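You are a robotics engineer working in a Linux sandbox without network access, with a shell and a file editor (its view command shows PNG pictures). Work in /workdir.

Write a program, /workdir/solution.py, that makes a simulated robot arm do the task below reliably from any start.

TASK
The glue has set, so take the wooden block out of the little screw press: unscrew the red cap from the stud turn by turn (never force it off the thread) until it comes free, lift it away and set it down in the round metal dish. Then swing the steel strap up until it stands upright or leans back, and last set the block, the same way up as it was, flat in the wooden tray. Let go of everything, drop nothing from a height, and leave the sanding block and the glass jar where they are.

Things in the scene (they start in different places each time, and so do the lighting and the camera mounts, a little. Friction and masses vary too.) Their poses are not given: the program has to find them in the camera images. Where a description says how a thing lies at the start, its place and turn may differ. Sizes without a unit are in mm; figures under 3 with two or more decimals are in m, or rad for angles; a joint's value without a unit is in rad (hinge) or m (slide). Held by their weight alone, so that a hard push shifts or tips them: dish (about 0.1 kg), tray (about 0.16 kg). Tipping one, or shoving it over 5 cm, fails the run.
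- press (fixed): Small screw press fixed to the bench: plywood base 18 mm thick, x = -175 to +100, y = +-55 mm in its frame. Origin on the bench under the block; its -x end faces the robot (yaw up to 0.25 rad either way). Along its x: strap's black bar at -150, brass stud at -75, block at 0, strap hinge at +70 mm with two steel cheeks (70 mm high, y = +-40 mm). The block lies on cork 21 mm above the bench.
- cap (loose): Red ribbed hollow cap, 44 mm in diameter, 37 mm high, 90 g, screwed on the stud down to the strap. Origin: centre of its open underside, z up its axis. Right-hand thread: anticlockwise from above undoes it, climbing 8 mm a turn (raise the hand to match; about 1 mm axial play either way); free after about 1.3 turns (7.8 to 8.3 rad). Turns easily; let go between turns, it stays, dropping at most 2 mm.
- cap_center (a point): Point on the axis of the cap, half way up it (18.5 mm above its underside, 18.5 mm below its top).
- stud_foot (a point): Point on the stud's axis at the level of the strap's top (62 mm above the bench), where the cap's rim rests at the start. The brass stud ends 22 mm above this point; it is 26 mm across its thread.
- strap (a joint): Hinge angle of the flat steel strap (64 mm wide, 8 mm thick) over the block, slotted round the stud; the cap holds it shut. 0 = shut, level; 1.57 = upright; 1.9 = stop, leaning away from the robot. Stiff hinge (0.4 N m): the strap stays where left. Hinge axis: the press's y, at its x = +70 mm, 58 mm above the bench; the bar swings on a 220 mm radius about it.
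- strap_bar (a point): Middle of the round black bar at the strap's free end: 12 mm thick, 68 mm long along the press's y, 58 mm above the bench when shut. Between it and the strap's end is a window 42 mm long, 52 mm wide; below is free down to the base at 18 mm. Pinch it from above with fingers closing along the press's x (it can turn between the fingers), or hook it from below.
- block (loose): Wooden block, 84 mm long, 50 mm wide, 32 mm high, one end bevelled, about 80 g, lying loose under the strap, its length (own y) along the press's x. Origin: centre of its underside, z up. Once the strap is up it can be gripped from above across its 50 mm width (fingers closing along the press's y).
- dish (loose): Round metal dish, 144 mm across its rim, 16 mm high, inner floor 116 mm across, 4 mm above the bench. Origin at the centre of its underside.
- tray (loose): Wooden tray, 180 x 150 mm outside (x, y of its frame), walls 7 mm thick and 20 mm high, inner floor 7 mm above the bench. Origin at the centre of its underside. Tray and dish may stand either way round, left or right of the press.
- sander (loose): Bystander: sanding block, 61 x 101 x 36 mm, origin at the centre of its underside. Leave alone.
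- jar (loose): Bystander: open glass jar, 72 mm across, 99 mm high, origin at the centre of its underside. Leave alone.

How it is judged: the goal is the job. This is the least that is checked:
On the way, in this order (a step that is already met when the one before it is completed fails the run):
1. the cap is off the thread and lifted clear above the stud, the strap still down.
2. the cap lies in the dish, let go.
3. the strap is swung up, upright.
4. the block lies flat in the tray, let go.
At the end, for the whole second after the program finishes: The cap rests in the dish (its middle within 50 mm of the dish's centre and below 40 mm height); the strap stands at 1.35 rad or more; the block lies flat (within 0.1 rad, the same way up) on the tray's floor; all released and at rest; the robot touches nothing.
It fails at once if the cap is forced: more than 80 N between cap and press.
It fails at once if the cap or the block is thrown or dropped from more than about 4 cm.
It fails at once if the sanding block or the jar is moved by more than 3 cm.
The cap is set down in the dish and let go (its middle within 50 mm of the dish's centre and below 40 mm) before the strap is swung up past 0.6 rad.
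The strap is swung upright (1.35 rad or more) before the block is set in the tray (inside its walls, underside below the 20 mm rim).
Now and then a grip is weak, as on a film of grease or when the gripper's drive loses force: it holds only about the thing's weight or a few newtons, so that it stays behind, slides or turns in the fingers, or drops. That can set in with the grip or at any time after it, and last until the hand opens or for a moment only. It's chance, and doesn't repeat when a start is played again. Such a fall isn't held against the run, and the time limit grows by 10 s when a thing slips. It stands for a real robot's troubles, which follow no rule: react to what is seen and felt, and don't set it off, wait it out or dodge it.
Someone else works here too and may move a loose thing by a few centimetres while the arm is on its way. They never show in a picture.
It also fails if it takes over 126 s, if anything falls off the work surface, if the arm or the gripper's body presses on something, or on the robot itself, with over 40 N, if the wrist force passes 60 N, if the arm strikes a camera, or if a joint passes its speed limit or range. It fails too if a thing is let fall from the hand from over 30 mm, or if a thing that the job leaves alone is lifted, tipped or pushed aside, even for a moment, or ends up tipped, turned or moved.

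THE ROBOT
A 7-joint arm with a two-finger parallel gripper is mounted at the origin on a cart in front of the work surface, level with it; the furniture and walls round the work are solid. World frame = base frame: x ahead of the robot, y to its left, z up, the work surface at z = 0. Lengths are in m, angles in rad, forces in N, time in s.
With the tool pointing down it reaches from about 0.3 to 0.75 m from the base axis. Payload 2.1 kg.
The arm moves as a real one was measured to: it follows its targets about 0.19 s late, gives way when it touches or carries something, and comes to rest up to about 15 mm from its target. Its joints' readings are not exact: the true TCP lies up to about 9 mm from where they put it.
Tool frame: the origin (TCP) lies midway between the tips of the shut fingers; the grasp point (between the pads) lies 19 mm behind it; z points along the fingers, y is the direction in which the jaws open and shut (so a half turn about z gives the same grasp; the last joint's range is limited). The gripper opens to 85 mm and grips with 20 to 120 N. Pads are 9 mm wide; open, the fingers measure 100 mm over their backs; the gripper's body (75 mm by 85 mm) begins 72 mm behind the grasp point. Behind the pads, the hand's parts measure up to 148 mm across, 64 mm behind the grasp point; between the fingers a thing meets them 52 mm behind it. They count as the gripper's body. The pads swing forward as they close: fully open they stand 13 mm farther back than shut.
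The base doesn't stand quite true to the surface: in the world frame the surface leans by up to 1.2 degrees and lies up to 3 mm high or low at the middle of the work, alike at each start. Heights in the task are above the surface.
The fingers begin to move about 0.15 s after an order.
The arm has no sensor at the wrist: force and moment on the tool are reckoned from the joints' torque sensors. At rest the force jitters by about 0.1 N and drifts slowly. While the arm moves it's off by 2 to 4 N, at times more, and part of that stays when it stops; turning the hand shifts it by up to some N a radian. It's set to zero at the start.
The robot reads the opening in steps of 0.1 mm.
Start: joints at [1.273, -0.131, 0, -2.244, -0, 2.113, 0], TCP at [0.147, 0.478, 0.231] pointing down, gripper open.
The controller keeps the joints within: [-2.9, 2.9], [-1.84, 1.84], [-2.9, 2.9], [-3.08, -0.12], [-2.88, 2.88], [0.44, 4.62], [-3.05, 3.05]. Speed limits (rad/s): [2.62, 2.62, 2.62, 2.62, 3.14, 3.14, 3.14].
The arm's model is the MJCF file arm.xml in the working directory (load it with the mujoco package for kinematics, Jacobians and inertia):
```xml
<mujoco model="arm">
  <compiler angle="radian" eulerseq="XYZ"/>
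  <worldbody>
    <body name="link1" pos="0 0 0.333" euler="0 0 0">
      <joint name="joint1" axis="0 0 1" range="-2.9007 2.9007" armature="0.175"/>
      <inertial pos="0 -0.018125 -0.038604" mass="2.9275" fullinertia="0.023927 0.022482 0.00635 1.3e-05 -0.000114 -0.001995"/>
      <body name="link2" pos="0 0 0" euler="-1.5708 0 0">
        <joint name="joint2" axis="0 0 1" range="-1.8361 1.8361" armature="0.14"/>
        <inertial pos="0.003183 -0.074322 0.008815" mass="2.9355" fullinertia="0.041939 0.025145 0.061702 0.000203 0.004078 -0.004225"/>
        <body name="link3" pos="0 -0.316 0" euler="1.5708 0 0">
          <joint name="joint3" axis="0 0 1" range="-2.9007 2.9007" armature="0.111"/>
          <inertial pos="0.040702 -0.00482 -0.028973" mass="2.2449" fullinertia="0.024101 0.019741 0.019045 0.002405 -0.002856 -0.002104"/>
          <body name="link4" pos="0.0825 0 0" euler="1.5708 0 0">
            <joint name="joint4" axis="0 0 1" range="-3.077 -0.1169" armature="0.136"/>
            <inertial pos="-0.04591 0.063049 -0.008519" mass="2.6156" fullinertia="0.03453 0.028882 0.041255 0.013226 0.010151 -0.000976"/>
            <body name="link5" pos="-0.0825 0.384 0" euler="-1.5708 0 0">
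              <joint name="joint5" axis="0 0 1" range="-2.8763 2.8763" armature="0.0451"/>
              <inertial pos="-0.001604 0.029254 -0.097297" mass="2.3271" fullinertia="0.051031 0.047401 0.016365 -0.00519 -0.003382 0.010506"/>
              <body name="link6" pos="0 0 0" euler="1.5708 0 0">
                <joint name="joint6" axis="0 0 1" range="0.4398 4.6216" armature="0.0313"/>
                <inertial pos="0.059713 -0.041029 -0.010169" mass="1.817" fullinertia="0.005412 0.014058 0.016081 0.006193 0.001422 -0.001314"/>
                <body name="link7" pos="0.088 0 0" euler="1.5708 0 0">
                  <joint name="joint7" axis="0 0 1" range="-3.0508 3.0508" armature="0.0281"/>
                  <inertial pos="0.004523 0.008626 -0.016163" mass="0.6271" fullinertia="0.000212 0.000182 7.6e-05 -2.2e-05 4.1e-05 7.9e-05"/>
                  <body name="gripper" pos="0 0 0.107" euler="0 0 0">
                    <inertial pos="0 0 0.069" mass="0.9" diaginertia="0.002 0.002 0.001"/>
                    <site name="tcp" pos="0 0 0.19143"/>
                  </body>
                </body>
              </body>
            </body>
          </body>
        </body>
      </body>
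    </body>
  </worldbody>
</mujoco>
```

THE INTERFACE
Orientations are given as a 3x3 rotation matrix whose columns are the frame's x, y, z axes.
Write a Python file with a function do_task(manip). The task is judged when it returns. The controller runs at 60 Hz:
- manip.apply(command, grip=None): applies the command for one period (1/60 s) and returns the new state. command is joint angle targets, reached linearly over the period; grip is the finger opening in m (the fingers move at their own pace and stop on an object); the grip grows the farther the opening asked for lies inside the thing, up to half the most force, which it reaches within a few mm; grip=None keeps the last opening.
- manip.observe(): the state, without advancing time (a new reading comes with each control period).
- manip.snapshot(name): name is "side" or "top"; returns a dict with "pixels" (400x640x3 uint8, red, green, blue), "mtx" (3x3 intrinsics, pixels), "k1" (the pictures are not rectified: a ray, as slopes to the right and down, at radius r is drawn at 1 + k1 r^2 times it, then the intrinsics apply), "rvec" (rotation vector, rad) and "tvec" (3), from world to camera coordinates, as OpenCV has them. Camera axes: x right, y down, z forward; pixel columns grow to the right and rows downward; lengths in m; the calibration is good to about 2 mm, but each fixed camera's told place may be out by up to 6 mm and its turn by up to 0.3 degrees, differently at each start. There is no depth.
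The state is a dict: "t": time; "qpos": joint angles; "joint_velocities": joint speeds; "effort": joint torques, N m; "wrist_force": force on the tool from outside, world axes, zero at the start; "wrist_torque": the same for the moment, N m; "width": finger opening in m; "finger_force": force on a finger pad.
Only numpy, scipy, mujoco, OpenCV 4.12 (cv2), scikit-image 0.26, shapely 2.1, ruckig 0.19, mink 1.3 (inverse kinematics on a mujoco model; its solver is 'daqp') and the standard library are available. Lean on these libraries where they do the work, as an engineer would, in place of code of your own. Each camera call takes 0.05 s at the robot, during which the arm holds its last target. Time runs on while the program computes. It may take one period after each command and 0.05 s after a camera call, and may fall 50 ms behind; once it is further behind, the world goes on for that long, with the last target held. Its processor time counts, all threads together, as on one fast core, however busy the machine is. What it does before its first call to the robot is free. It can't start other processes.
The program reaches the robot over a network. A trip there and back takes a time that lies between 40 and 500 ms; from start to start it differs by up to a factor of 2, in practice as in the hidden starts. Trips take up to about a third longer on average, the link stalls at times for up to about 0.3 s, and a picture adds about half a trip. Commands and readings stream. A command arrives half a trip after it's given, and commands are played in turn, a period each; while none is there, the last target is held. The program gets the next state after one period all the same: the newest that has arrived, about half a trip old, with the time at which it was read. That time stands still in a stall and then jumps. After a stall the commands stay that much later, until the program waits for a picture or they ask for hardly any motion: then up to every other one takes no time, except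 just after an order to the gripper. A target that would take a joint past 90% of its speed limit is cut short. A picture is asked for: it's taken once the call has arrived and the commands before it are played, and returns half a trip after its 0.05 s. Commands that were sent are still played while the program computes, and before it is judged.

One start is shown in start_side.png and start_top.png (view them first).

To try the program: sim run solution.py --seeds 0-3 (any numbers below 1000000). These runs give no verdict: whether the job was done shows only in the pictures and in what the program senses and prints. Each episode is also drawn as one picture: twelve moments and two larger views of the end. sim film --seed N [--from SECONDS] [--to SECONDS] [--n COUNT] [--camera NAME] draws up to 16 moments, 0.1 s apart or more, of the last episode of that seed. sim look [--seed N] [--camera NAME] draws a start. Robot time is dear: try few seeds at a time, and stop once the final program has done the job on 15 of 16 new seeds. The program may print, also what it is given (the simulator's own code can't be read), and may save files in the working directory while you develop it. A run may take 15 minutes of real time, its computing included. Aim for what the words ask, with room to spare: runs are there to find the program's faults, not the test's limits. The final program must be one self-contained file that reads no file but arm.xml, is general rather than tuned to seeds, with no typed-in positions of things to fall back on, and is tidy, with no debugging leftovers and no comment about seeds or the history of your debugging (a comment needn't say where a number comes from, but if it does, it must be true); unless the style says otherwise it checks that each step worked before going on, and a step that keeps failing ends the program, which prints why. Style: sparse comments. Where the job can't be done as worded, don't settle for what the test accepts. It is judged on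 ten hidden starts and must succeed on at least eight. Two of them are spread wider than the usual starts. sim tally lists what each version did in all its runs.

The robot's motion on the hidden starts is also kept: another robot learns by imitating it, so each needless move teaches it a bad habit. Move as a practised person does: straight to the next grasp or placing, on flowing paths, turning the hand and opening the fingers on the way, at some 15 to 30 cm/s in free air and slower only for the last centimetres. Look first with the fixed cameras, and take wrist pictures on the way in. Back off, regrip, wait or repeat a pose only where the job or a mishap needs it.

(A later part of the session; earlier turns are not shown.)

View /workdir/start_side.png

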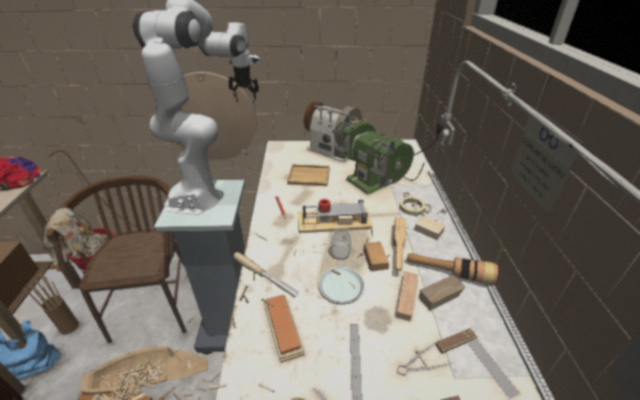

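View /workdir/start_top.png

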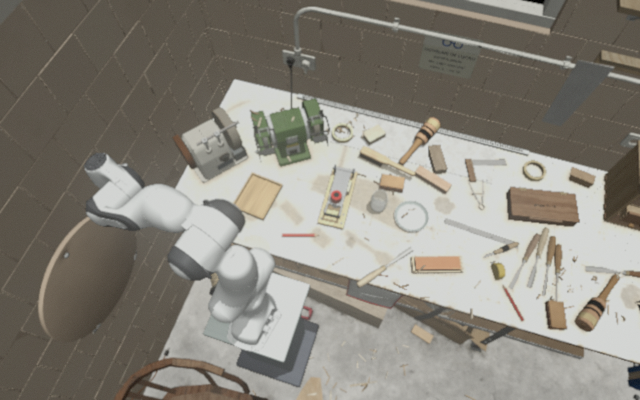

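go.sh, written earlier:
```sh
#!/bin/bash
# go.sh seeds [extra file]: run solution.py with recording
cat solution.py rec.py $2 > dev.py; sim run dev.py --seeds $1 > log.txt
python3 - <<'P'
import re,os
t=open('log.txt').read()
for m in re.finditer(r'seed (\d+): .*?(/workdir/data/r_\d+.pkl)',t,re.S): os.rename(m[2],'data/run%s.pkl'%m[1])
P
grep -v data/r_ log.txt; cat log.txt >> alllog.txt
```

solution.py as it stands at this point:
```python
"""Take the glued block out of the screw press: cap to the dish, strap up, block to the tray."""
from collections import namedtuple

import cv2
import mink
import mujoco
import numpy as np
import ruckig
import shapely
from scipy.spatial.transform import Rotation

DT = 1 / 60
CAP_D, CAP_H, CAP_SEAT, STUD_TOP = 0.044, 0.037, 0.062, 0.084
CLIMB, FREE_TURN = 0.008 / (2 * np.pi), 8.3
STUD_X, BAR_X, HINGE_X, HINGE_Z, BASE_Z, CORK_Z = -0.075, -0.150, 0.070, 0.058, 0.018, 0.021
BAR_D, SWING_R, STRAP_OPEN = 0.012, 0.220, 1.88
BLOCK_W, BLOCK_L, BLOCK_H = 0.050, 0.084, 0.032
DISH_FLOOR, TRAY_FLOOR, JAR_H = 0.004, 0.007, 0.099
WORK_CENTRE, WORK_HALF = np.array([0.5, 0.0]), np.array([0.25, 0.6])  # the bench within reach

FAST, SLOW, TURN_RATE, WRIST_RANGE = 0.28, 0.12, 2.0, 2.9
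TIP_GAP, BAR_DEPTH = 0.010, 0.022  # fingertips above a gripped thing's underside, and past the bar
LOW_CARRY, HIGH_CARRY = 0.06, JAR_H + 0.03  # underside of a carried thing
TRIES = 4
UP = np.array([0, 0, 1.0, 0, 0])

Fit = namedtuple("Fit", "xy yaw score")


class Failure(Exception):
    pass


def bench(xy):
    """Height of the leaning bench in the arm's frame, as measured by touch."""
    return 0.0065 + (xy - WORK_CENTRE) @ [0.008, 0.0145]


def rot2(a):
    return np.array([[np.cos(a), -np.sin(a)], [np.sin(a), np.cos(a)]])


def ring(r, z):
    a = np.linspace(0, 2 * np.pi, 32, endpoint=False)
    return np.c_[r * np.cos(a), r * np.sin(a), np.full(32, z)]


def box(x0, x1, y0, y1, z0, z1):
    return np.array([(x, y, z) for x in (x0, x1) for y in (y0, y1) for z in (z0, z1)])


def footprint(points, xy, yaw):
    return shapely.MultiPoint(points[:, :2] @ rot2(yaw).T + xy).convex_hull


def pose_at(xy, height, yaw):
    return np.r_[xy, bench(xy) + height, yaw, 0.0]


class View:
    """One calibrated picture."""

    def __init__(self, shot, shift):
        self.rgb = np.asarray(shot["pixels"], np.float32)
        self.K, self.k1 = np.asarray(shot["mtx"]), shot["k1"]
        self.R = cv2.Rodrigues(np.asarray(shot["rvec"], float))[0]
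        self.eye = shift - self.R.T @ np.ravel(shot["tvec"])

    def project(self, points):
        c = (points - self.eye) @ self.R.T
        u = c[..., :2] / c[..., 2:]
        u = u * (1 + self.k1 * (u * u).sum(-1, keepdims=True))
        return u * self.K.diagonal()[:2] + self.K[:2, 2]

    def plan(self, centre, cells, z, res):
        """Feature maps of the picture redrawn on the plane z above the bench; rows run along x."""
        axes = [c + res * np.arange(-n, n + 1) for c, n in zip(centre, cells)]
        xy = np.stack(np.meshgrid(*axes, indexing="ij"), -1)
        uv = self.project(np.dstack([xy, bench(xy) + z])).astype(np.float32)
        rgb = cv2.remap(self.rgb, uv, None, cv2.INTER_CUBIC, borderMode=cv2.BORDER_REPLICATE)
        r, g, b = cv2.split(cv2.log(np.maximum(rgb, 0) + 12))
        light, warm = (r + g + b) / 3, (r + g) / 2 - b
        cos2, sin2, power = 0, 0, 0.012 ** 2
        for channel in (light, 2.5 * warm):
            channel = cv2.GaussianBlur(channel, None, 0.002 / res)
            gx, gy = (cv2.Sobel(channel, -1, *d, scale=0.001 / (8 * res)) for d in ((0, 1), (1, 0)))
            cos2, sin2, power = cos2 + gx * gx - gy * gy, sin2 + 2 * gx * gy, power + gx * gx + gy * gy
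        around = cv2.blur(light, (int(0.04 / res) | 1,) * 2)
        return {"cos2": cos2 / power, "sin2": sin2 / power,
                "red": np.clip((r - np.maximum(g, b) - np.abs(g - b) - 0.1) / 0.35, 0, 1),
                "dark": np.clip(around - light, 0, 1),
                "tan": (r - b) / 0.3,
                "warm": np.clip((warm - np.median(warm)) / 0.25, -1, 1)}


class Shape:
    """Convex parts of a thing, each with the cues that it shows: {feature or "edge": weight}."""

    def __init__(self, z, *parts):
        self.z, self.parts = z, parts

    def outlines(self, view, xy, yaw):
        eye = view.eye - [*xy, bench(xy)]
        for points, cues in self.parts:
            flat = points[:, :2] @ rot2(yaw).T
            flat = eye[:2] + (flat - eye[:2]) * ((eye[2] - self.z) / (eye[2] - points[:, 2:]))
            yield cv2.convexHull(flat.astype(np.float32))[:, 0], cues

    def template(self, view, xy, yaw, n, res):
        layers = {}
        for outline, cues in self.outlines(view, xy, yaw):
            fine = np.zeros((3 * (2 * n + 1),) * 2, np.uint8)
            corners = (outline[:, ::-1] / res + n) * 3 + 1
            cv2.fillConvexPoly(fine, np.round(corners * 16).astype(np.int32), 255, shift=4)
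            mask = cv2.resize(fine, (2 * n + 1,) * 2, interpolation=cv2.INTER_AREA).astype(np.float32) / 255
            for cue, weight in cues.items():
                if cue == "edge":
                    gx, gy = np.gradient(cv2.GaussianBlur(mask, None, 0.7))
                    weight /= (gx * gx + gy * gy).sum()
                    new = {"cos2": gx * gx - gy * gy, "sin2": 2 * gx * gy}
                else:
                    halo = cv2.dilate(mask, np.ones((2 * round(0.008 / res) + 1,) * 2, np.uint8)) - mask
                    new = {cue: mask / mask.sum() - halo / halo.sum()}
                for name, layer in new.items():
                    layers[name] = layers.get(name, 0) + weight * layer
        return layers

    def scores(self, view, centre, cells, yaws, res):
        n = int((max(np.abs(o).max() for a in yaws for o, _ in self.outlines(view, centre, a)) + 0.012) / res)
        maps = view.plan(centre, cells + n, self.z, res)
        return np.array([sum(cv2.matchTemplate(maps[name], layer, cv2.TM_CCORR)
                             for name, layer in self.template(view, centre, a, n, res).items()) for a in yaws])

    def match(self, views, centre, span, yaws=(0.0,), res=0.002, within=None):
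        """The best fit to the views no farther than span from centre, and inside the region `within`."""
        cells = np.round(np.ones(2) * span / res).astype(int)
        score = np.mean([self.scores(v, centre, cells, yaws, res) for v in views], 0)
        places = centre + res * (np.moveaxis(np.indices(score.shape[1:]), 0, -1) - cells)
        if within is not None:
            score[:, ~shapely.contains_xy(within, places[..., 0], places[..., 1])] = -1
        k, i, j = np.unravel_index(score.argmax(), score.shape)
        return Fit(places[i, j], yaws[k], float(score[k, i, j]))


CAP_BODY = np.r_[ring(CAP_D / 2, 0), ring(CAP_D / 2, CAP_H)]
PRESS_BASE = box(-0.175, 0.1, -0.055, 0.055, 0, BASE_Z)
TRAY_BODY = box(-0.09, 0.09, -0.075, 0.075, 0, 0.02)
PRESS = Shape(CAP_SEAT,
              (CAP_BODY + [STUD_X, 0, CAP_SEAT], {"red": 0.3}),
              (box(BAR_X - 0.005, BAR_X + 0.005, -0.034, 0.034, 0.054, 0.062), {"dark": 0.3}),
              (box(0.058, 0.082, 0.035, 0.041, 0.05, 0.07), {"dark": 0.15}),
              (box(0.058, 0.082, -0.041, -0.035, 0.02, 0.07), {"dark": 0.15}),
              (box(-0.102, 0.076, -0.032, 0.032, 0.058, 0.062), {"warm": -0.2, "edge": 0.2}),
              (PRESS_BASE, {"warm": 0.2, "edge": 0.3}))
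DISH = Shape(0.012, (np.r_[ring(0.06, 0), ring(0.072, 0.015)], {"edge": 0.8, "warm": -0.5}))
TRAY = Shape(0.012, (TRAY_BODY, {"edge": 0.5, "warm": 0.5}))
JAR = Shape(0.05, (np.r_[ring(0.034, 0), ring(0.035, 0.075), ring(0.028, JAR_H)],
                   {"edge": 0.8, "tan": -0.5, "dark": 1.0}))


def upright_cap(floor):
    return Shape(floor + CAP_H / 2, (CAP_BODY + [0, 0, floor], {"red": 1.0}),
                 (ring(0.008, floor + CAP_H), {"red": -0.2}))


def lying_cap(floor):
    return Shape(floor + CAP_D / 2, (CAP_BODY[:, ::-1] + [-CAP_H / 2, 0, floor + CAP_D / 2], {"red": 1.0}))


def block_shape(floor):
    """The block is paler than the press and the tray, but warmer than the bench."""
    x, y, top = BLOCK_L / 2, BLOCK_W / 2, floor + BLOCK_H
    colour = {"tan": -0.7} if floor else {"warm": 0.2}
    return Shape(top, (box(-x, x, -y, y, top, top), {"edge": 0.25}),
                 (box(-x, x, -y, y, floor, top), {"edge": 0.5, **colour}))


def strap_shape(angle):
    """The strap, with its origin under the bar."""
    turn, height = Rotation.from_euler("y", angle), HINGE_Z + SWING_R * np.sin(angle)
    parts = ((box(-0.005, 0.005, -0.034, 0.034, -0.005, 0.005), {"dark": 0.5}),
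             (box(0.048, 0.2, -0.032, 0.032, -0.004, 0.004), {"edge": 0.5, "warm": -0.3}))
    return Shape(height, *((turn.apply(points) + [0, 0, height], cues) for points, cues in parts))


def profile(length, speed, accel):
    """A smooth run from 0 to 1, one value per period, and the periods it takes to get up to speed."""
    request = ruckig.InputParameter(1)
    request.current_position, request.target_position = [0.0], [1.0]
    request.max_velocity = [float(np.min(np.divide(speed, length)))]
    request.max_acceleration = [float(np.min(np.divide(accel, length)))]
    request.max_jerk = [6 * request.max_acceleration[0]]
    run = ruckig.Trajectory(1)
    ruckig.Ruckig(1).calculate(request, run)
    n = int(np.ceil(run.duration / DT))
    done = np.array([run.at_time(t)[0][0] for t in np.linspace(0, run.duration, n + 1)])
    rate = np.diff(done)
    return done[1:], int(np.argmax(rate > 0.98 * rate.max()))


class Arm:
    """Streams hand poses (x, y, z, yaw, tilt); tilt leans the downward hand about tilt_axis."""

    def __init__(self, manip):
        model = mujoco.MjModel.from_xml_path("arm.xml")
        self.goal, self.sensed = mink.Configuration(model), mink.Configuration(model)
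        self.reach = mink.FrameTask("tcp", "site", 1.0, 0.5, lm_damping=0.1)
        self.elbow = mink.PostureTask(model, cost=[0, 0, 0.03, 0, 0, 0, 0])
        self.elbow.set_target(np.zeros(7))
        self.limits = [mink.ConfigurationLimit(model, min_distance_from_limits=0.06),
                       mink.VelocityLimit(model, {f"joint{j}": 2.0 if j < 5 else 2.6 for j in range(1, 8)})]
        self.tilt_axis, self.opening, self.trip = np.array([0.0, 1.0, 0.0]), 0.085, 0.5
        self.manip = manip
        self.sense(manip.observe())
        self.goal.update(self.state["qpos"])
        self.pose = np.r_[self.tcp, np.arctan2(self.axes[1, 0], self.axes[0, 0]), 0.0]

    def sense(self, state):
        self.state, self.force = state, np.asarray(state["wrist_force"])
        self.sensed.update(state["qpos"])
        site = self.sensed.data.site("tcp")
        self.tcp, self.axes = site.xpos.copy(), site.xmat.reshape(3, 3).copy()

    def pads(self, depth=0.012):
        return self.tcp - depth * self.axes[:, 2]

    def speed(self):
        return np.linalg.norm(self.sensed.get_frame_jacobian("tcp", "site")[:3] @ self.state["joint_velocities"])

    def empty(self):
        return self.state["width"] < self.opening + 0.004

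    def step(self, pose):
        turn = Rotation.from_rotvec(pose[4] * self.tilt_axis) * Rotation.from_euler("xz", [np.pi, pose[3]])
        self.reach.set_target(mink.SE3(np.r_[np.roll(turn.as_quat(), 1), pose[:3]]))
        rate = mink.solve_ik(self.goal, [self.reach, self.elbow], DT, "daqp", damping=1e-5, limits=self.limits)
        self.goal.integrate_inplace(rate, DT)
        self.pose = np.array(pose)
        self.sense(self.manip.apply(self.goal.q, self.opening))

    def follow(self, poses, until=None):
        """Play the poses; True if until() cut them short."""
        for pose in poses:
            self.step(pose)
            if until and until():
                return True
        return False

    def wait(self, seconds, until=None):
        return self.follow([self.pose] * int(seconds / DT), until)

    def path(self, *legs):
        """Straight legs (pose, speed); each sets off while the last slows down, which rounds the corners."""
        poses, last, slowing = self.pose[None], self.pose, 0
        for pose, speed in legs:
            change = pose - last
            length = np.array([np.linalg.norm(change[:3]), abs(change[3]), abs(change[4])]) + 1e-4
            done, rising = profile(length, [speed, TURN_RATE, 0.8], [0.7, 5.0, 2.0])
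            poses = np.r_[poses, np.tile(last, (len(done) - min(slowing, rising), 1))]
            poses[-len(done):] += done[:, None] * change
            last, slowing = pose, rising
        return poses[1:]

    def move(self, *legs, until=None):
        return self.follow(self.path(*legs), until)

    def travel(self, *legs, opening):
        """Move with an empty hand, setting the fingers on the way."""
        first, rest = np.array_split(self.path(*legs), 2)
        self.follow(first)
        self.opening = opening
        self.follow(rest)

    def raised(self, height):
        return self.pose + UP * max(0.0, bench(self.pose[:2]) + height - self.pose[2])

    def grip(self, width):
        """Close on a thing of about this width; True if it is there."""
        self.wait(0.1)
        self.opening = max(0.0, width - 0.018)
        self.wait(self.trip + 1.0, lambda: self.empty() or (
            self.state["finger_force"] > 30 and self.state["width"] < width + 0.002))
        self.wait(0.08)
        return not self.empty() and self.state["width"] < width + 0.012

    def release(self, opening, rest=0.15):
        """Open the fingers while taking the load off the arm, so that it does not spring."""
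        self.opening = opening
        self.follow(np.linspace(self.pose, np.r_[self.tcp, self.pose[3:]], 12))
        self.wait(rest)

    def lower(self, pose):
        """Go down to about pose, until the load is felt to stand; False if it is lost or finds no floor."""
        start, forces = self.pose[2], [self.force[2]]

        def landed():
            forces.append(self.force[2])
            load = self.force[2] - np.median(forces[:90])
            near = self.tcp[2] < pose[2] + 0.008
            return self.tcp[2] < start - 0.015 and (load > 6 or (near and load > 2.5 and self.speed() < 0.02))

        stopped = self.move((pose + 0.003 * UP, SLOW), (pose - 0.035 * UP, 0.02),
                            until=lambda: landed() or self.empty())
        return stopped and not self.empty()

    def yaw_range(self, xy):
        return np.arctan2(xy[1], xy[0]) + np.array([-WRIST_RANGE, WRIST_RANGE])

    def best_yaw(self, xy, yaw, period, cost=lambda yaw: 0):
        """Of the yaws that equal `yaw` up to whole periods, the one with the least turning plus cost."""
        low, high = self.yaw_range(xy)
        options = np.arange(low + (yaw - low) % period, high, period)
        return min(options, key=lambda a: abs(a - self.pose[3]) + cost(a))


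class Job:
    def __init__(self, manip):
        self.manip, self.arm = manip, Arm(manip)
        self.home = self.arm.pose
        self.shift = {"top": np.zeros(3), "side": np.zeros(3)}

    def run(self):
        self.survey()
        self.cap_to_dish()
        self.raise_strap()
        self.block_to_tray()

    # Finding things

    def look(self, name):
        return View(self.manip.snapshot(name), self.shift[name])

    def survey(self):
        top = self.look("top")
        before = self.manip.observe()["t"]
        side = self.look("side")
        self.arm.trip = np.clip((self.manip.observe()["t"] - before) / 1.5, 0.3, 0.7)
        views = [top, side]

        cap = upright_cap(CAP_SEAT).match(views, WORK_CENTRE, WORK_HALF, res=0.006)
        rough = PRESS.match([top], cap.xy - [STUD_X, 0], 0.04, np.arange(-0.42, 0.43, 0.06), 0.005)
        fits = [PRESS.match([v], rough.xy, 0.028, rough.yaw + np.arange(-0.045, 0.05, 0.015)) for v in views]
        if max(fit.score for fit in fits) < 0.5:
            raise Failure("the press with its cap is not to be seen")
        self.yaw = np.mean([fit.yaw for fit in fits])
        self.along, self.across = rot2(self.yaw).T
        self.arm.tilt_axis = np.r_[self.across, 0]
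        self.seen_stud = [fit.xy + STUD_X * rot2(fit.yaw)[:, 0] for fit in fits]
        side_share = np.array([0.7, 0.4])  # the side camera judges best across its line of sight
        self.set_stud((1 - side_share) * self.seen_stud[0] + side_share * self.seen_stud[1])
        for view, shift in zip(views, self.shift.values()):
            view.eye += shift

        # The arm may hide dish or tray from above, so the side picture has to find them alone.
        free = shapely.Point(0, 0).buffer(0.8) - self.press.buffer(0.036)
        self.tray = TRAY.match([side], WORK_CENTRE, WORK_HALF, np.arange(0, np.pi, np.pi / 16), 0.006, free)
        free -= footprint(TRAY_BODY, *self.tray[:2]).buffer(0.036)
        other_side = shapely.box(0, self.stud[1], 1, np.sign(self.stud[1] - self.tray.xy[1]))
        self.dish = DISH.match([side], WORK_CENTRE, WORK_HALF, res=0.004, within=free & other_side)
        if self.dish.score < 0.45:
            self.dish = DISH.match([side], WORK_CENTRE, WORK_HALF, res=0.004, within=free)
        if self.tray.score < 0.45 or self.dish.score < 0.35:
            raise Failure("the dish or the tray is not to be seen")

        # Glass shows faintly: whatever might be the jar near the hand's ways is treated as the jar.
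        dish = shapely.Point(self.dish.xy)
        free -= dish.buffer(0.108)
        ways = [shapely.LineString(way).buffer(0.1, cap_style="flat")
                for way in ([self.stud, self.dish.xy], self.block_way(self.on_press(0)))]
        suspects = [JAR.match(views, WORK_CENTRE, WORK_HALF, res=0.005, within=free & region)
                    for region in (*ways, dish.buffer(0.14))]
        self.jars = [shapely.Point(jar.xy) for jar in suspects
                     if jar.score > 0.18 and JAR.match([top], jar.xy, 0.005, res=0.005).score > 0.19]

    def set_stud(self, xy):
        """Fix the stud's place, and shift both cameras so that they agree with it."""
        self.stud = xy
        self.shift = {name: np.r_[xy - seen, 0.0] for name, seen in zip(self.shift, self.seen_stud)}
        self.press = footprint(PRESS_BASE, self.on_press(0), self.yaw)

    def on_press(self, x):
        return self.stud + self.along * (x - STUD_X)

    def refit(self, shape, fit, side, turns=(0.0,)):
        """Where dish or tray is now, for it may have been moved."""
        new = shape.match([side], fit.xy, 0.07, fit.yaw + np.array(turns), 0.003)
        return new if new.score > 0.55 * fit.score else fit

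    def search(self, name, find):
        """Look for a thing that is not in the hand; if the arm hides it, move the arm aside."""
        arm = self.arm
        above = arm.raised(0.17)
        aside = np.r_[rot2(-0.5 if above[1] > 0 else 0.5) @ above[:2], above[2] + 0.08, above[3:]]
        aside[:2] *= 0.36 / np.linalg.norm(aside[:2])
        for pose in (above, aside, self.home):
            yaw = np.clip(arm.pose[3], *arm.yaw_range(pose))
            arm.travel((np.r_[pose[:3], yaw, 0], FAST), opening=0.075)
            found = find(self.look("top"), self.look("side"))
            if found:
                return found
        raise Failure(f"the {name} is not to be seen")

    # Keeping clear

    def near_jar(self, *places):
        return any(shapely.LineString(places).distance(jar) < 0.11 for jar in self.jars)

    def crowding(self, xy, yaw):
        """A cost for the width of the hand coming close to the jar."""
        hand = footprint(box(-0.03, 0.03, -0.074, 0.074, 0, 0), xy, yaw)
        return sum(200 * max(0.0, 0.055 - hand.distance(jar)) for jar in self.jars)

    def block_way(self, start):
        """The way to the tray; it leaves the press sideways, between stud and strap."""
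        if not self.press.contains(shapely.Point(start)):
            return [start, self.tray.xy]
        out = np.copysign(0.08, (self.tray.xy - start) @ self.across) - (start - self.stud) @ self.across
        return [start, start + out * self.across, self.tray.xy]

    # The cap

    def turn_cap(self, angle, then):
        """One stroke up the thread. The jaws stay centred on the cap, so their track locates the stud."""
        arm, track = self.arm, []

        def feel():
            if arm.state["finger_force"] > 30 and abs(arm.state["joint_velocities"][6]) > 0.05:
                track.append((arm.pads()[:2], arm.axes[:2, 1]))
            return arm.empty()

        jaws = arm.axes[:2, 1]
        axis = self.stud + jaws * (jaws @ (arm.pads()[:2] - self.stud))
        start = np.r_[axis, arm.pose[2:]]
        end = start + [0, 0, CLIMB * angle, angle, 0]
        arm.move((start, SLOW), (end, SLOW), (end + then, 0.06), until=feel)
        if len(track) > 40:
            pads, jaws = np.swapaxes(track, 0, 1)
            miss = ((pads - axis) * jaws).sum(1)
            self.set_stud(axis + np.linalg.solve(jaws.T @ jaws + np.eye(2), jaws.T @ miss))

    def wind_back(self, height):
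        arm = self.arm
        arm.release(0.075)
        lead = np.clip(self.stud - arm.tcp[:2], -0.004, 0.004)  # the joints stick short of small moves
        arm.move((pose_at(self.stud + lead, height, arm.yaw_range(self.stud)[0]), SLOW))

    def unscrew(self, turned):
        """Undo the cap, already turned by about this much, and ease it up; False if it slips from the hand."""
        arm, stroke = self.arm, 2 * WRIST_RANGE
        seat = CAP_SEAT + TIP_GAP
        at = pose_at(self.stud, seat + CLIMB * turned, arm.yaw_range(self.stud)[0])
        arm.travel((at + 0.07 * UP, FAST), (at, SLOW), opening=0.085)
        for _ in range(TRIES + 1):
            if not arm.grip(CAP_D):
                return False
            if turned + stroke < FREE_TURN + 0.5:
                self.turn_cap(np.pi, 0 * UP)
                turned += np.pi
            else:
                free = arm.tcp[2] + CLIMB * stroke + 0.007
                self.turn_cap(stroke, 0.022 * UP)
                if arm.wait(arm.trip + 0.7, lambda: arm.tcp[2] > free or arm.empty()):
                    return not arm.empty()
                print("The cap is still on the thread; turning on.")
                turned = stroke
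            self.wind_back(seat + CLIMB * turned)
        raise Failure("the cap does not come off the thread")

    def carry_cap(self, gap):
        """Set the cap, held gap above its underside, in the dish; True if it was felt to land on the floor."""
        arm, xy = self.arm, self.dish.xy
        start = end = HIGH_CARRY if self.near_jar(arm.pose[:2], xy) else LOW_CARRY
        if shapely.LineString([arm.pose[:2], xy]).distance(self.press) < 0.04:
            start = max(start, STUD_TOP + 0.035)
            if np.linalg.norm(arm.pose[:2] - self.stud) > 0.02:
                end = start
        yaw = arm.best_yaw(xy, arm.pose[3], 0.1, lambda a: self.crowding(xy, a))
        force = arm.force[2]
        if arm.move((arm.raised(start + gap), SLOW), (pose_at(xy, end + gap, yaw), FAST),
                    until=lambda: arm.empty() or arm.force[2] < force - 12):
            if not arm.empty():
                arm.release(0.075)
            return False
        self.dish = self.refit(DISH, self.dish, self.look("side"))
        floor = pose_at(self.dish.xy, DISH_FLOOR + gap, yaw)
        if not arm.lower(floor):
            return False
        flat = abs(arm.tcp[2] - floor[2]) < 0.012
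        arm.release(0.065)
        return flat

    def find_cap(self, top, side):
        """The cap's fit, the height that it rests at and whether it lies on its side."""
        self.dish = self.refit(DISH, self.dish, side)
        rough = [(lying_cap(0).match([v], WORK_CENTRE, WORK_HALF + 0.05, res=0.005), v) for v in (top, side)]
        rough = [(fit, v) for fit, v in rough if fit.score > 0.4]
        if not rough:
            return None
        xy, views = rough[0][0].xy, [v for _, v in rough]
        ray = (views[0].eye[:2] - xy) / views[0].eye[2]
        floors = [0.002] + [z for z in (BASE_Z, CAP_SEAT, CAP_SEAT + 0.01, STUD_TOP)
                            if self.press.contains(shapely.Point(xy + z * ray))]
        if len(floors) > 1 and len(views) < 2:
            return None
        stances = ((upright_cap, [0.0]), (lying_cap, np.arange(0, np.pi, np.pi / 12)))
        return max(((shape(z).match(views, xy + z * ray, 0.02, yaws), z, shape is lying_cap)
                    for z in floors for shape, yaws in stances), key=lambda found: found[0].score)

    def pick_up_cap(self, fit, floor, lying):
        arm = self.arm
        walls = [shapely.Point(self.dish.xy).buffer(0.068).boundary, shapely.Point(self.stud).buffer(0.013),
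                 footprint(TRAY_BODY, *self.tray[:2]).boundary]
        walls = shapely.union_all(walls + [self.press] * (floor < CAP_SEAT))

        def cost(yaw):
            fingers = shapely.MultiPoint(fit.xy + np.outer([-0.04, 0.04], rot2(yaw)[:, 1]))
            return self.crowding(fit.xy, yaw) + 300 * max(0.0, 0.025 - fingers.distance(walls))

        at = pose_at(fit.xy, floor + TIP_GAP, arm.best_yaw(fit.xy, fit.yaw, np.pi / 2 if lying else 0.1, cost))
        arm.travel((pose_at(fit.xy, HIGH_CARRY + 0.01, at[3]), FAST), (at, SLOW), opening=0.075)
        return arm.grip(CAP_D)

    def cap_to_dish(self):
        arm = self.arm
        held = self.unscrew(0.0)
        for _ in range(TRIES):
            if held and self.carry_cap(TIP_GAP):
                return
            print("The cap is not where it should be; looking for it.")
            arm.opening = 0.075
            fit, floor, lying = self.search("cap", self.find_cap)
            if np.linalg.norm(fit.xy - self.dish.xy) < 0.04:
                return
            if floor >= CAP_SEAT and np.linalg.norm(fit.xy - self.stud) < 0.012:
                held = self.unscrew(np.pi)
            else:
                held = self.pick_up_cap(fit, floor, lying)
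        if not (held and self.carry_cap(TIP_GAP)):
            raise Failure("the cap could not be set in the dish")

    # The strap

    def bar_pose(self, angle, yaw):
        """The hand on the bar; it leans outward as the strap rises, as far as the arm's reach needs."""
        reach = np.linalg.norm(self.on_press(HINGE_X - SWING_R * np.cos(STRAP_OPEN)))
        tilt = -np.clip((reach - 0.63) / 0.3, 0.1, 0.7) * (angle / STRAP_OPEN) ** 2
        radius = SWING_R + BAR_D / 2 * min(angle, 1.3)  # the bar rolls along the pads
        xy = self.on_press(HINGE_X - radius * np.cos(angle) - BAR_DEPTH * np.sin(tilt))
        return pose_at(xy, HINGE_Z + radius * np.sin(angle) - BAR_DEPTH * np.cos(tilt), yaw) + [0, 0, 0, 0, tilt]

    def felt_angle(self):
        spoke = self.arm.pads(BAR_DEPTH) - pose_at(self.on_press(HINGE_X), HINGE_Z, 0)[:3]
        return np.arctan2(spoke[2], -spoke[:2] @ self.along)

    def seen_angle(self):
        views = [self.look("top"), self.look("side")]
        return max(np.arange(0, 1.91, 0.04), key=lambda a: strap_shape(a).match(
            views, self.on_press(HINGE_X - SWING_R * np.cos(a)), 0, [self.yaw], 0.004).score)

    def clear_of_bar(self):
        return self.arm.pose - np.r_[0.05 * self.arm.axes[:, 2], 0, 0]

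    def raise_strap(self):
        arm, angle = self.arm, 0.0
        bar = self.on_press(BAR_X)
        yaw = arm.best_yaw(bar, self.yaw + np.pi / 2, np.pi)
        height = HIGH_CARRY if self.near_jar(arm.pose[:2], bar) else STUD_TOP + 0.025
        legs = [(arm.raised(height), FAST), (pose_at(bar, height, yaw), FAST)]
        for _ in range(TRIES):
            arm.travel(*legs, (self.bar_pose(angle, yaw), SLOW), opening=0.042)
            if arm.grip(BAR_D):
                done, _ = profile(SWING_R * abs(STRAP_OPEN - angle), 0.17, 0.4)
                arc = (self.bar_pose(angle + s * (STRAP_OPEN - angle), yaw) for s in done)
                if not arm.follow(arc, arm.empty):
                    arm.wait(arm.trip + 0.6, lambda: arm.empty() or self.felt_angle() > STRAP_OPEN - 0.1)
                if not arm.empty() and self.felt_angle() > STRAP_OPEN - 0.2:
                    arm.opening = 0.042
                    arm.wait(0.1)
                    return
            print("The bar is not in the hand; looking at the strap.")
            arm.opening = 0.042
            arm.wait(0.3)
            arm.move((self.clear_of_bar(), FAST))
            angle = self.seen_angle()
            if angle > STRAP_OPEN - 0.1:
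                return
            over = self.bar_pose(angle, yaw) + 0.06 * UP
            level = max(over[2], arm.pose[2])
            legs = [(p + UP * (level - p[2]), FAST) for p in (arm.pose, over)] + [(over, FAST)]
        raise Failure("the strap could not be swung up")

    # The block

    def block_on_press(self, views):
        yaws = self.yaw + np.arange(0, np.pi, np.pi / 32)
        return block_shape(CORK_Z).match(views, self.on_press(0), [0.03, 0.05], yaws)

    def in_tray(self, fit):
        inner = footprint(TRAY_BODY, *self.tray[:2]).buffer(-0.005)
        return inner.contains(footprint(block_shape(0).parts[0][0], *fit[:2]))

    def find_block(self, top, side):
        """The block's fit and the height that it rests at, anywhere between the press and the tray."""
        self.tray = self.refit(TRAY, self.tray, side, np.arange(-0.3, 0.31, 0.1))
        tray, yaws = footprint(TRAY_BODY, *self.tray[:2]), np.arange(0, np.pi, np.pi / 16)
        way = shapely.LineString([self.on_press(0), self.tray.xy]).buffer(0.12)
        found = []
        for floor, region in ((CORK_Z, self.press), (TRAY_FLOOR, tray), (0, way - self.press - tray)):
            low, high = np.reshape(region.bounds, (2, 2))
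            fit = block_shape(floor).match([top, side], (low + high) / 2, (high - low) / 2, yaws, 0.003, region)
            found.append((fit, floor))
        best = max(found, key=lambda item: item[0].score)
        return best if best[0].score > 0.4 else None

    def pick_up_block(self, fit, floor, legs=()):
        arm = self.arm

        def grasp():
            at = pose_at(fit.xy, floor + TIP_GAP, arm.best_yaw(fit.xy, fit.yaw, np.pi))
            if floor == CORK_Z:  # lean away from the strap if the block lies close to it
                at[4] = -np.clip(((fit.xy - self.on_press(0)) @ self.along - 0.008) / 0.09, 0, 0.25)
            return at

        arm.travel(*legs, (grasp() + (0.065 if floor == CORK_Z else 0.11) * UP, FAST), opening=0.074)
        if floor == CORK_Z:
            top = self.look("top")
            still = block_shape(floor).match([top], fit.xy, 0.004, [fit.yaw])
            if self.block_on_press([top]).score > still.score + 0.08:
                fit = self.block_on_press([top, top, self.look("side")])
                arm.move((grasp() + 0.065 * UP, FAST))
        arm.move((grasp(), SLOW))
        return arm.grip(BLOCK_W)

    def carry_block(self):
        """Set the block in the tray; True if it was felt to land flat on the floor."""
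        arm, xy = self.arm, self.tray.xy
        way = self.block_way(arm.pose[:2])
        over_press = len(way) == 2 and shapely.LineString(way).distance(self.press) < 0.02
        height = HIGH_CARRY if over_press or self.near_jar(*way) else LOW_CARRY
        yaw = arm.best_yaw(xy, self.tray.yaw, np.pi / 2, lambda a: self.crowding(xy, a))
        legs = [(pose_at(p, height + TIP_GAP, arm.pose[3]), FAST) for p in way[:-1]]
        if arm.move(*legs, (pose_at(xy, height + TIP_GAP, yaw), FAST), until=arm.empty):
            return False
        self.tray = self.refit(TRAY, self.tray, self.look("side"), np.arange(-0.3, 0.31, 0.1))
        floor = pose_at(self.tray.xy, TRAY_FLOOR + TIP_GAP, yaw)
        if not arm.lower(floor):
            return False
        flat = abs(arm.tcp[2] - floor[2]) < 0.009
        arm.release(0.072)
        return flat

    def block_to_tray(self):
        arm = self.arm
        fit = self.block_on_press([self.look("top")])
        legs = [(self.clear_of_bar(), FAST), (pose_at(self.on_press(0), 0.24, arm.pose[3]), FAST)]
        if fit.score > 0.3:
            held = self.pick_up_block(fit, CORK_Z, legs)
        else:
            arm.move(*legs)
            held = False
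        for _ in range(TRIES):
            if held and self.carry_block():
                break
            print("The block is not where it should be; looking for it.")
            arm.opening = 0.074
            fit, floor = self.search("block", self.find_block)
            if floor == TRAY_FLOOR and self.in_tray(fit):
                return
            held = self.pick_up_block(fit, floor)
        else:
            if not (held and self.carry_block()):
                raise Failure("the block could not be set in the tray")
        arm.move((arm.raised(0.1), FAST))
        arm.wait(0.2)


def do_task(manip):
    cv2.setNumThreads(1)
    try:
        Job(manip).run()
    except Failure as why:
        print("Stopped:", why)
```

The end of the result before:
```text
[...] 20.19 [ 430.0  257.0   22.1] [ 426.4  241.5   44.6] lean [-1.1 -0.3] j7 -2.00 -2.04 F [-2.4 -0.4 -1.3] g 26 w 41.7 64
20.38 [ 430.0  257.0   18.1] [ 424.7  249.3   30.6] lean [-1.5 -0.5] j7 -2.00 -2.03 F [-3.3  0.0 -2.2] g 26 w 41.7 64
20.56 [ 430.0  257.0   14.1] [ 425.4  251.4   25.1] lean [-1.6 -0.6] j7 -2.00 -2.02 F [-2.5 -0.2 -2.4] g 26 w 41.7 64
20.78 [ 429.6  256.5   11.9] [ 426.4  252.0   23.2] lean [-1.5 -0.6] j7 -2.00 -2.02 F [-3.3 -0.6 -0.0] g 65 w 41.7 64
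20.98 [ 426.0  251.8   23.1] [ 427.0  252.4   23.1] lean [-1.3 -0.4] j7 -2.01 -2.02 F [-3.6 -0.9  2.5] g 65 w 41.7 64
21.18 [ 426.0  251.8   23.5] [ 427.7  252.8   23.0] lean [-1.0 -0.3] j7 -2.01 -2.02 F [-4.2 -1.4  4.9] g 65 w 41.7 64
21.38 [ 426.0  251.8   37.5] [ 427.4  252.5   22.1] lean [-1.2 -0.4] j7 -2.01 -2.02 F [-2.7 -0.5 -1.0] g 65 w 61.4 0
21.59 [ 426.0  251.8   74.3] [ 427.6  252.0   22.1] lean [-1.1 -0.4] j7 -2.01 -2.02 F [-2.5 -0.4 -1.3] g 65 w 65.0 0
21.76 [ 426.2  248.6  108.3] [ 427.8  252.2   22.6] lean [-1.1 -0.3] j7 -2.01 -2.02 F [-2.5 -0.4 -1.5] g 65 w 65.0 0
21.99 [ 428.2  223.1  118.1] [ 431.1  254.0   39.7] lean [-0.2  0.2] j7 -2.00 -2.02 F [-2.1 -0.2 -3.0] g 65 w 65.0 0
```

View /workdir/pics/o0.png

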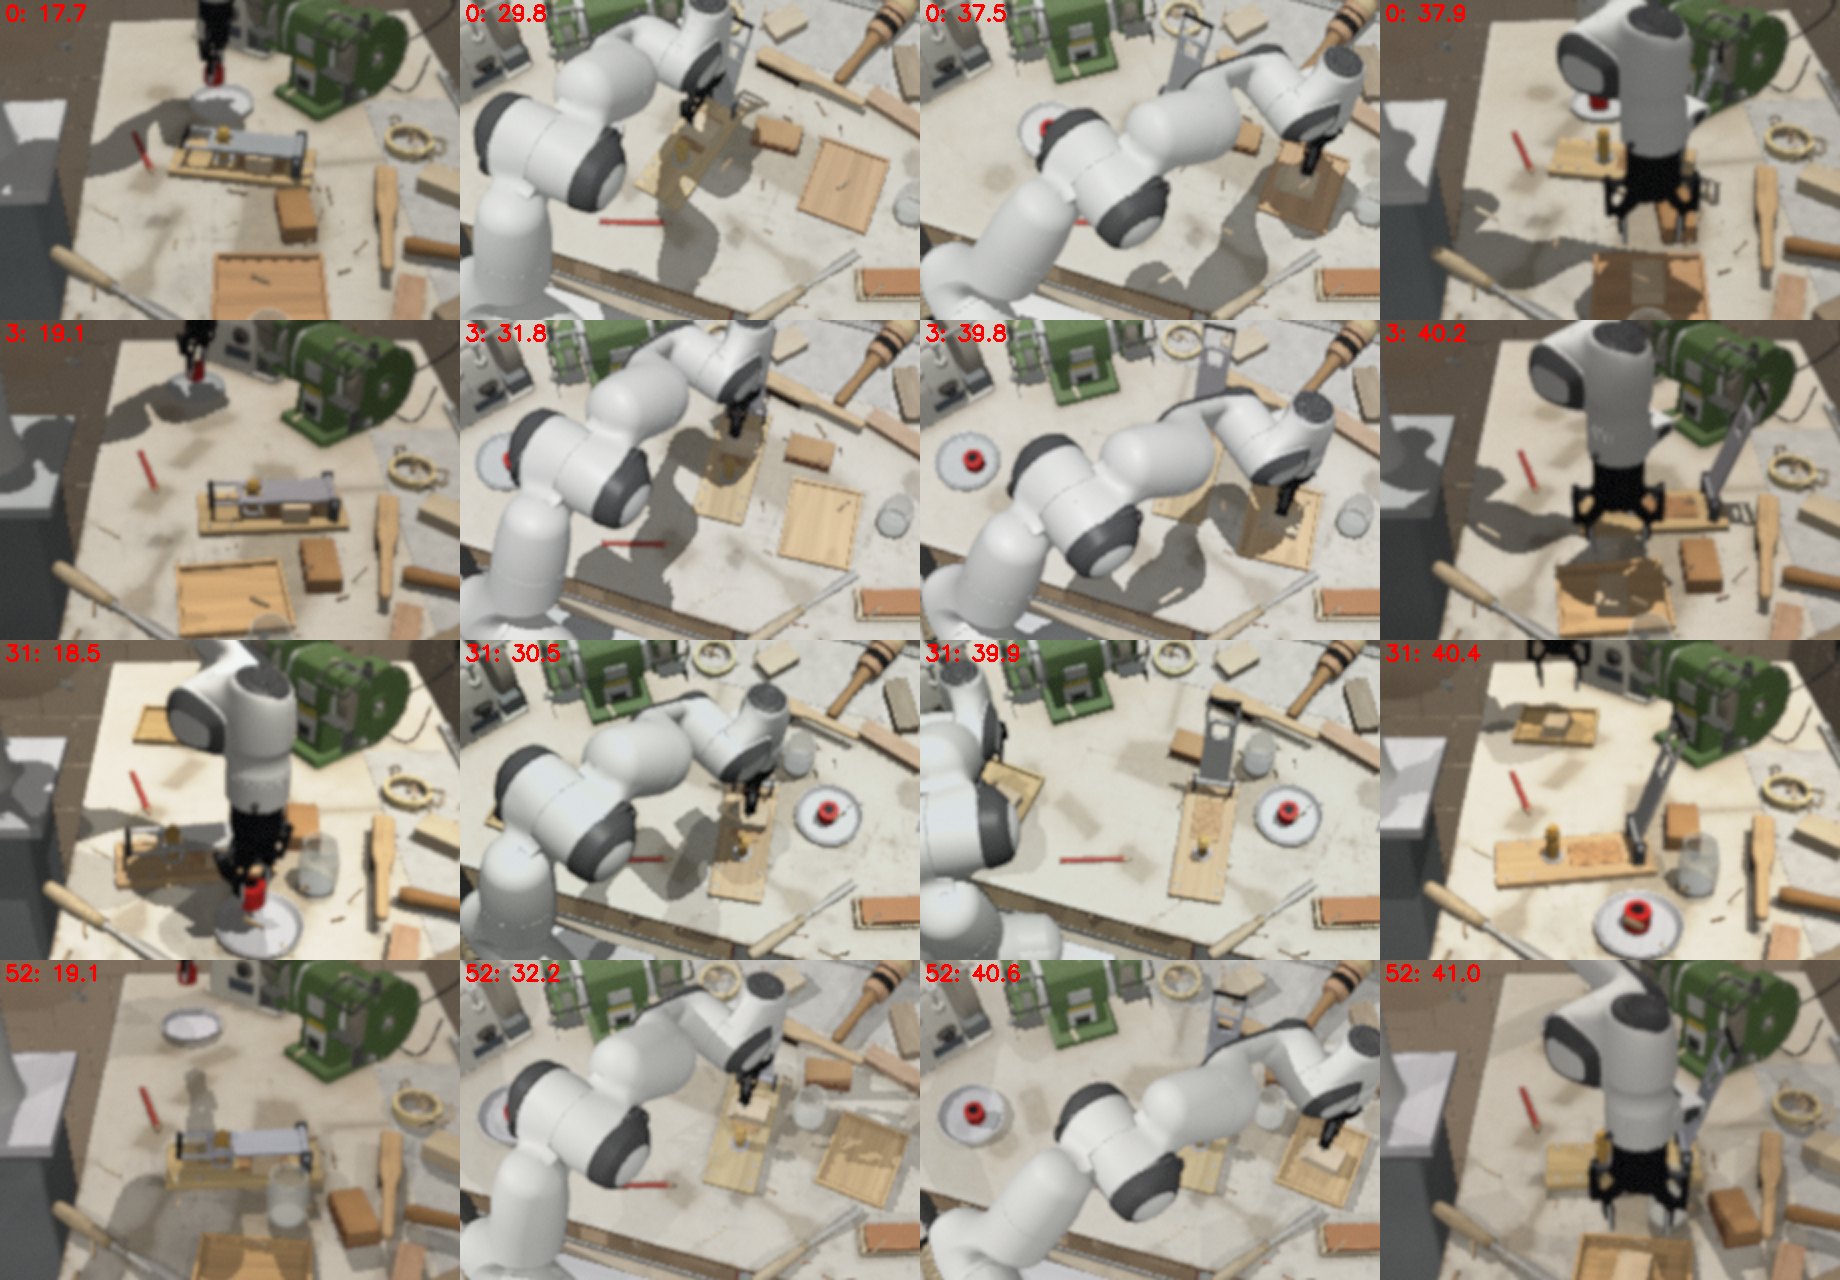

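```bash
cd /workdir; python3 - <<'E'
s=open('solution.py').read()
def cut(a,b,new):
    global s
    i=s.index(a); j=s.index(b,i); s=s[:i]+new+s[j:]
def rep(a,b):
    global s
    assert a in s,a; s=s.replace(a,b)
rep("0.28, 0.12, 2.0","0.28, 0.15, 2.0")
rep("TRIES = 4\n","READING_BIAS = np.array([0.004, -0.001])  # where the joints put the hand, less where the cameras do\nTRIES = 4\n")
rep("side_share * self.seen_stud[1])","side_share * self.seen_stud[1] + READING_BIAS)")
rep("(pose + 0.003 * UP, SLOW), (pose - 0.035 * UP, 0.02)","(pose + 0.003 * UP, SLOW), (pose - 0.045 * UP, 0.028)")
cut("        ways = [shapely","        self.jars",'''        way = shapely.LineString(self.block_way(self.on_press(0))).buffer(0.1, cap_style="flat")
        suspects = [JAR.match(views, WORK_CENTRE, WORK_HALF, res=0.005, within=free & region)
                    for region in (way, dish.buffer(0.14))]
''')
cut("    def carry_cap","        yaw = arm.best_yaw(xy, arm.pose[3]",'''    def carry_cap(self):
        """Set the cap in the dish; True if it was felt to land on the floor."""
        arm, xy, height = self.arm, self.dish.xy, HIGH_CARRY + TIP_GAP
''')
rep("(arm.raised(start + gap), SLOW), (pose_at(xy, end + gap, yaw), FAST)","(arm.raised(height), FAST), (pose_at(xy, height, yaw), FAST)")
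rep("DISH_FLOOR + gap","DISH_FLOOR + TIP_GAP"); rep("carry_cap(TIP_GAP)","carry_cap()")
cut("        height = HIGH_CARRY if self.near_jar(arm.pose[:2], bar)","        for _ in","        legs = [(arm.raised(HIGH_CARRY), FAST), (pose_at(bar, HIGH_CARRY, yaw), FAST)]\n")
cut("    def near_jar","    def crowding","")
rep("        height = HIGH_CARRY if over_press or self.near_jar(*way) else LOW_CARRY","        past_jar = any(shapely.LineString(way).distance(jar) < 0.11 for jar in self.jars)\n        height = HIGH_CARRY if over_press or past_jar else LOW_CARRY")
cut("    def block_on_press","    def in_tray",'''    def block_on_press(self):
        origin, yaws = self.on_press(0), self.yaw + np.arange(0, np.pi, np.pi / 12)
        shape, top = block_shape(CORK_Z), self.look("top")
        fit = shape.match([top], origin, [0.03, 0.05], yaws)
        if fit.score < 0.42 or np.linalg.norm(fit.xy - origin) > 0.01:
            fit = shape.match([top, top, self.look("side")], origin, [0.03, 0.05], yaws)
        return fit

''')
cut("        arm = self.arm\n\n        def grasp","        return arm.grip(BLOCK_W)",'''        arm = self.arm
        at = pose_at(fit.xy, floor + TIP_GAP, arm.best_yaw(fit.xy, fit.yaw, np.pi))
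        if floor == CORK_Z:  # lean away from the strap if the block lies close to it
            at[4] = -np.clip(((fit.xy - self.on_press(0)) @ self.along - 0.008) / 0.09, 0, 0.25)
        over = np.r_[at[:2], np.clip(arm.pose[2], HIGH_CARRY, 0.22), at[3:]]
        arm.travel(*legs, (over, FAST), (at + 0.035 * UP, FAST), (at, SLOW), opening=0.074)
''')
cut('        fit = self.block_on_press([self.look("top")])',"        for _ in",'''        fit, away = self.block_on_press(), (self.clear_of_bar(), FAST)
        if fit.score > 0.3:
            held = self.pick_up_block(fit, CORK_Z, [away])
        else:
            arm.move(away)
            held = False
''')
rep("        for _ in range(TRIES):\n            if held and self.carry_cap","        for attempt in range(TRIES + 1):\n            if held and self.carry_cap")
cut("            if floor >= CAP_SEAT and np","    # The strap",'''            if attempt == TRIES:
                raise Failure("the cap could not be set in the dish")
            if floor >= CAP_SEAT and np.linalg.norm(fit.xy - self.stud) < 0.012:
                held = self.unscrew(np.pi)
            else:
                held = self.pick_up_cap(fit, floor, lying)

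''')
cut("        for _ in range(TRIES):\n            if held and self.carry_block","\n\ndef do_task",'''        for attempt in range(TRIES + 1):
            if held and self.carry_block():
                arm.move((arm.raised(0.1), FAST))
                return
            print("The block is not where it should be; looking for it.")
            arm.opening = 0.074
            fit, floor = self.search("block", self.find_block)
            if floor == TRAY_FLOOR and self.in_tray(fit):
                return
            if attempt == TRIES:
                raise Failure("the block could not be set in the tray")
            held = self.pick_up_block(fit, floor)
''')
open('solution.py','w').write(s)
E
cat > inj_base.py <<'E'
# fault injection: FAULTS = {method: (call number, delay s, duration s, opening)}
_F={'n':0,'a':-1,'b':-1,'g':0}
_ap=_Rec.apply
def _apply(s,q,grip=None):
    _F['n']+=1
    if _F['a']<=_F['n']<_F['b'] and grip<0.04: grip=_F['g']
    return _ap(s,q,grip)
_Rec.apply=_apply
def _inj(name,k,d,T,g):
    cls=Arm if name=='grip' else Job
    f=getattr(cls,name); c=[0]
    def h(s,*a,**kw):
        c[0]+=1
        if c[0]==k: _F.update(a=_F['n']+d*60,b=_F['n']+(d+T)*60,g=g); print('INJECT',name,d)
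        return f(s,*a,**kw)
    setattr(cls,name,h)
E
(cat inj_base.py; echo "_inj('turn_cap',1,0.3,2.5,.052); _inj('carry_cap',1,.8,.35,.05); _inj('carry_block',1,.9,.35,.056)") > i1.py
(cat inj_base.py; echo "_inj('turn_cap',2,2.5,2.2,.05); _inj('grip',4,1.9,.4,.016); _inj('carry_block',1,.0,.55,.056)") > i2.py
./go.sh 4,5 i1.py; ./go.sh 6 i2.py
```

```text
seed 4: ran (51.46 s, 0.74 s of it while the program computed)
  peaks (forces smoothed over 0.04 s; joint_speed as a share of its limit): {'wrist_N': 17.27, 'joint_speed': 0.64}
  printed:
    0.0 set_stud  [ 0.5128 -0.082 ]
    0.0 survey  dish [0.42  0.184] tray [ 0.452 -0.282] jars 2
    5.8 grip True w 0.0391 off [-0.0016  0.0023  0.0005]
    INJECT turn_cap 0.3
    11.6 grip True w 0.0406 off [ 0.0038  0.004  -0.0004]
    15.6 set_stud  [ 0.5199 -0.0786]
    INJECT carry_cap 0.8
    The cap is not where it should be; looking for it.
    18.5 refit Fit(xy=([0.429, 0.187]), yaw=(0.0), score=0.6643662452697754) 
    18.5 find_cap (Fit(xy=([0.5368, 0.2347]), yaw=(0.0), score=0.7508354187011719), 0.002, True) 
    22.6 grip True w 0.0408 off [-0.0029 -0.0002  0.0031]
    24.2 refit Fit(xy=([0.429, 0.187]), yaw=(0.0), score=0.6219401955604553) 
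    26.5 lower True h 0.0177 off [-0.0044 -0.0009  0.0151]
    30.4 grip True w 0.0090 off [-0.0004 -0.0016  0.0001]
    33.8 raise_strap  1.80
    33.8 block_on_press Fit(xy=([ 0.5933, -0.0942]), yaw=(1.3607963267948966), score=0.616284966468811) (array([ 0.5933, -0.0942]), np.float64(1.36))
    38.1 grip True w 0.0473 off [-0.0003 -0.0036  0.0033]
    INJECT carry_block 0.9
    The block is not where it should be; looking for it.
    40.7 refit Fit(xy=([ 0.458, -0.279]), yaw=(3.045243112740431), score=0.8158097267150879) 
    40.7 find_block  
    43.7 refit Fit(xy=([ 0.458, -0.279]), yaw=(3.045243112740431), score=0.8806031942367554) 
    43.7 find_block  
    47.5 refit Fit(xy=([ 0.458, -0.279]), yaw=(3.045243112740431), score=0.8776350021362305) 
    47.5 find_block  
    Stopped: the block is not to be seen
seed 5: ran (59.08 s, 0.86 s of it while the program computed)
  peaks (forces smoothed over 0.04 s; joint_speed as a share of its limit): {'wrist_N': 10.38, 'joint_speed': 0.64}
  printed:
    0.0 set_stud  [ 0.5278 -0.1155]
    0.0 survey  dish [ 0.556 -0.404] tray [0.368 0.264] jars 0
    5.7 grip True w 0.0402 off [-0.0018 -0.0009  0.0002]
    INJECT turn_cap 0.3
    11.3 grip True w 0.0413 off [ 0.002  -0.0017 -0.002 ]
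    15.3 set_stud  [ 0.534  -0.1152]
    The cap is still on the thread; turning on.
    21.0 grip True w 0.0415 off [-0.0034  0.0017  0.0027]
    25.0 set_stud  [ 0.5367 -0.1148]
    INJECT carry_cap 0.8
    The cap is not where it should be; looking for it.
    27.7 refit Fit(xy=([ 0.565, -0.404]), yaw=(0.0), score=0.8616065979003906) 
    27.7 find_cap (Fit(xy=([ 0.524 , -0.3141]), yaw=(1.5707963267948966), score=0.7954555749893188), 0.002, True) 
    31.4 grip True w 0.0408 off [-0.0015  0.0026  0.0012]
    32.9 refit Fit(xy=([ 0.565, -0.407]), yaw=(0.0), score=0.8363763093948364) 
    35.0 lower True h 0.0167 off [-0.002   0.0054  0.0142]
    39.2 grip True w 0.0090 off [-0.0026  0.0011 -0.0004]
    42.6 raise_strap  1.80
    42.6 block_on_press Fit(xy=([ 0.6093, -0.1207]), yaw=(1.4657963267948966), score=0.6691318154335022) (array([ 0.6113, -0.1227]), np.float64(1.47))
    46.4 grip True w 0.0473 off [0.0006 0.0032 0.0034]
    INJECT carry_block 0.9
    The block is not where it should be; looking for it.
    49.2 refit Fit(xy=([0.374, 0.267]), yaw=(0.10000000000000003), score=0.8126596212387085) 
    49.2 find_block  
    51.8 refit Fit(xy=([0.374, 0.267]), yaw=(0.10000000000000009), score=0.8303532004356384) 
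    51.8 find_block  
    55.6 refit Fit(xy=([0.374, 0.267]), yaw=(0.10000000000000014), score=0.8168474435806274) 
    55.6 find_block  
    Stopped: the block is not to be seen
seed 4 drawn, picture: /workdir/pics/film_77_4.png
seed 5 drawn, picture: /workdir/pics/film_77_5.png
2 run
seed 6: ran (55.51 s, 0.6 s of it while the program computed)
  peaks (forces smoothed over 0.04 s; joint_speed as a share of its limit): {'wrist_N': 9.4, 'joint_speed': 0.64}
  printed:
    0.0 set_stud  [ 0.5129 -0.1237]
    0.0 survey  dish [ 0.432 -0.328] tray [0.386 0.204] jars 0
    5.5 grip True w 0.0417 off [-0.002  -0.0011  0.0002]
    11.2 grip True w 0.0415 off [-0.0006 -0.0023 -0.002 ]
    INJECT turn_cap 2.5
    15.2 set_stud  [ 0.513  -0.1259]
    The cap is not where it should be; looking for it.
    17.0 refit Fit(xy=([ 0.435, -0.328]), yaw=(0.0), score=0.7580805420875549) 
    17.0 find_cap (Fit(xy=([ 0.5168, -0.1244]), yaw=0.0, score=0.7772945165634155), 0.062, False) 
    22.9 grip True w 0.0417 off [-0.0027 -0.0016 -0.0006]
    26.9 set_stud  [ 0.5131 -0.1263]
    28.8 refit Fit(xy=([ 0.435, -0.328]), yaw=(0.0), score=0.7347642183303833) 
    31.0 lower True h 0.0116 off [-0.0046  0.002   0.0132]
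    INJECT grip 1.9
    34.7 grip True w 0.0090 off [-0.0019  0.0008 -0.0004]
    38.2 raise_strap  1.80
    38.2 block_on_press Fit(xy=([ 0.588 , -0.1328]), yaw=(1.5107963267948965), score=0.4874632954597473) (array([ 0.588 , -0.1308]), np.float64(1.51))
    41.8 grip True w 0.0472 off [0.0005 0.003  0.0034]
    INJECT carry_block 0.0
    The block is not where it should be; looking for it.
    43.9 refit Fit(xy=([0.386, 0.204]), yaw=(0.09634954084936209), score=0.7973374128341675) 
    43.9 find_block (Fit(xy=([ 0.5895, -0.1345]), yaw=(1.5707963267948966), score=0.6137961149215698), 0.021) 
    47.6 grip True w 0.0473 off [0.0001 0.0005 0.0036]
    50.2 refit Fit(xy=([0.386, 0.201]), yaw=(0.09634954084936215), score=0.7194212675094604) 
    51.9 lower True h 0.0192 off [-0.0028 -0.0004  0.0122]
seed 6 drawn, picture: /workdir/pics/film_78_6.png
1 run
```

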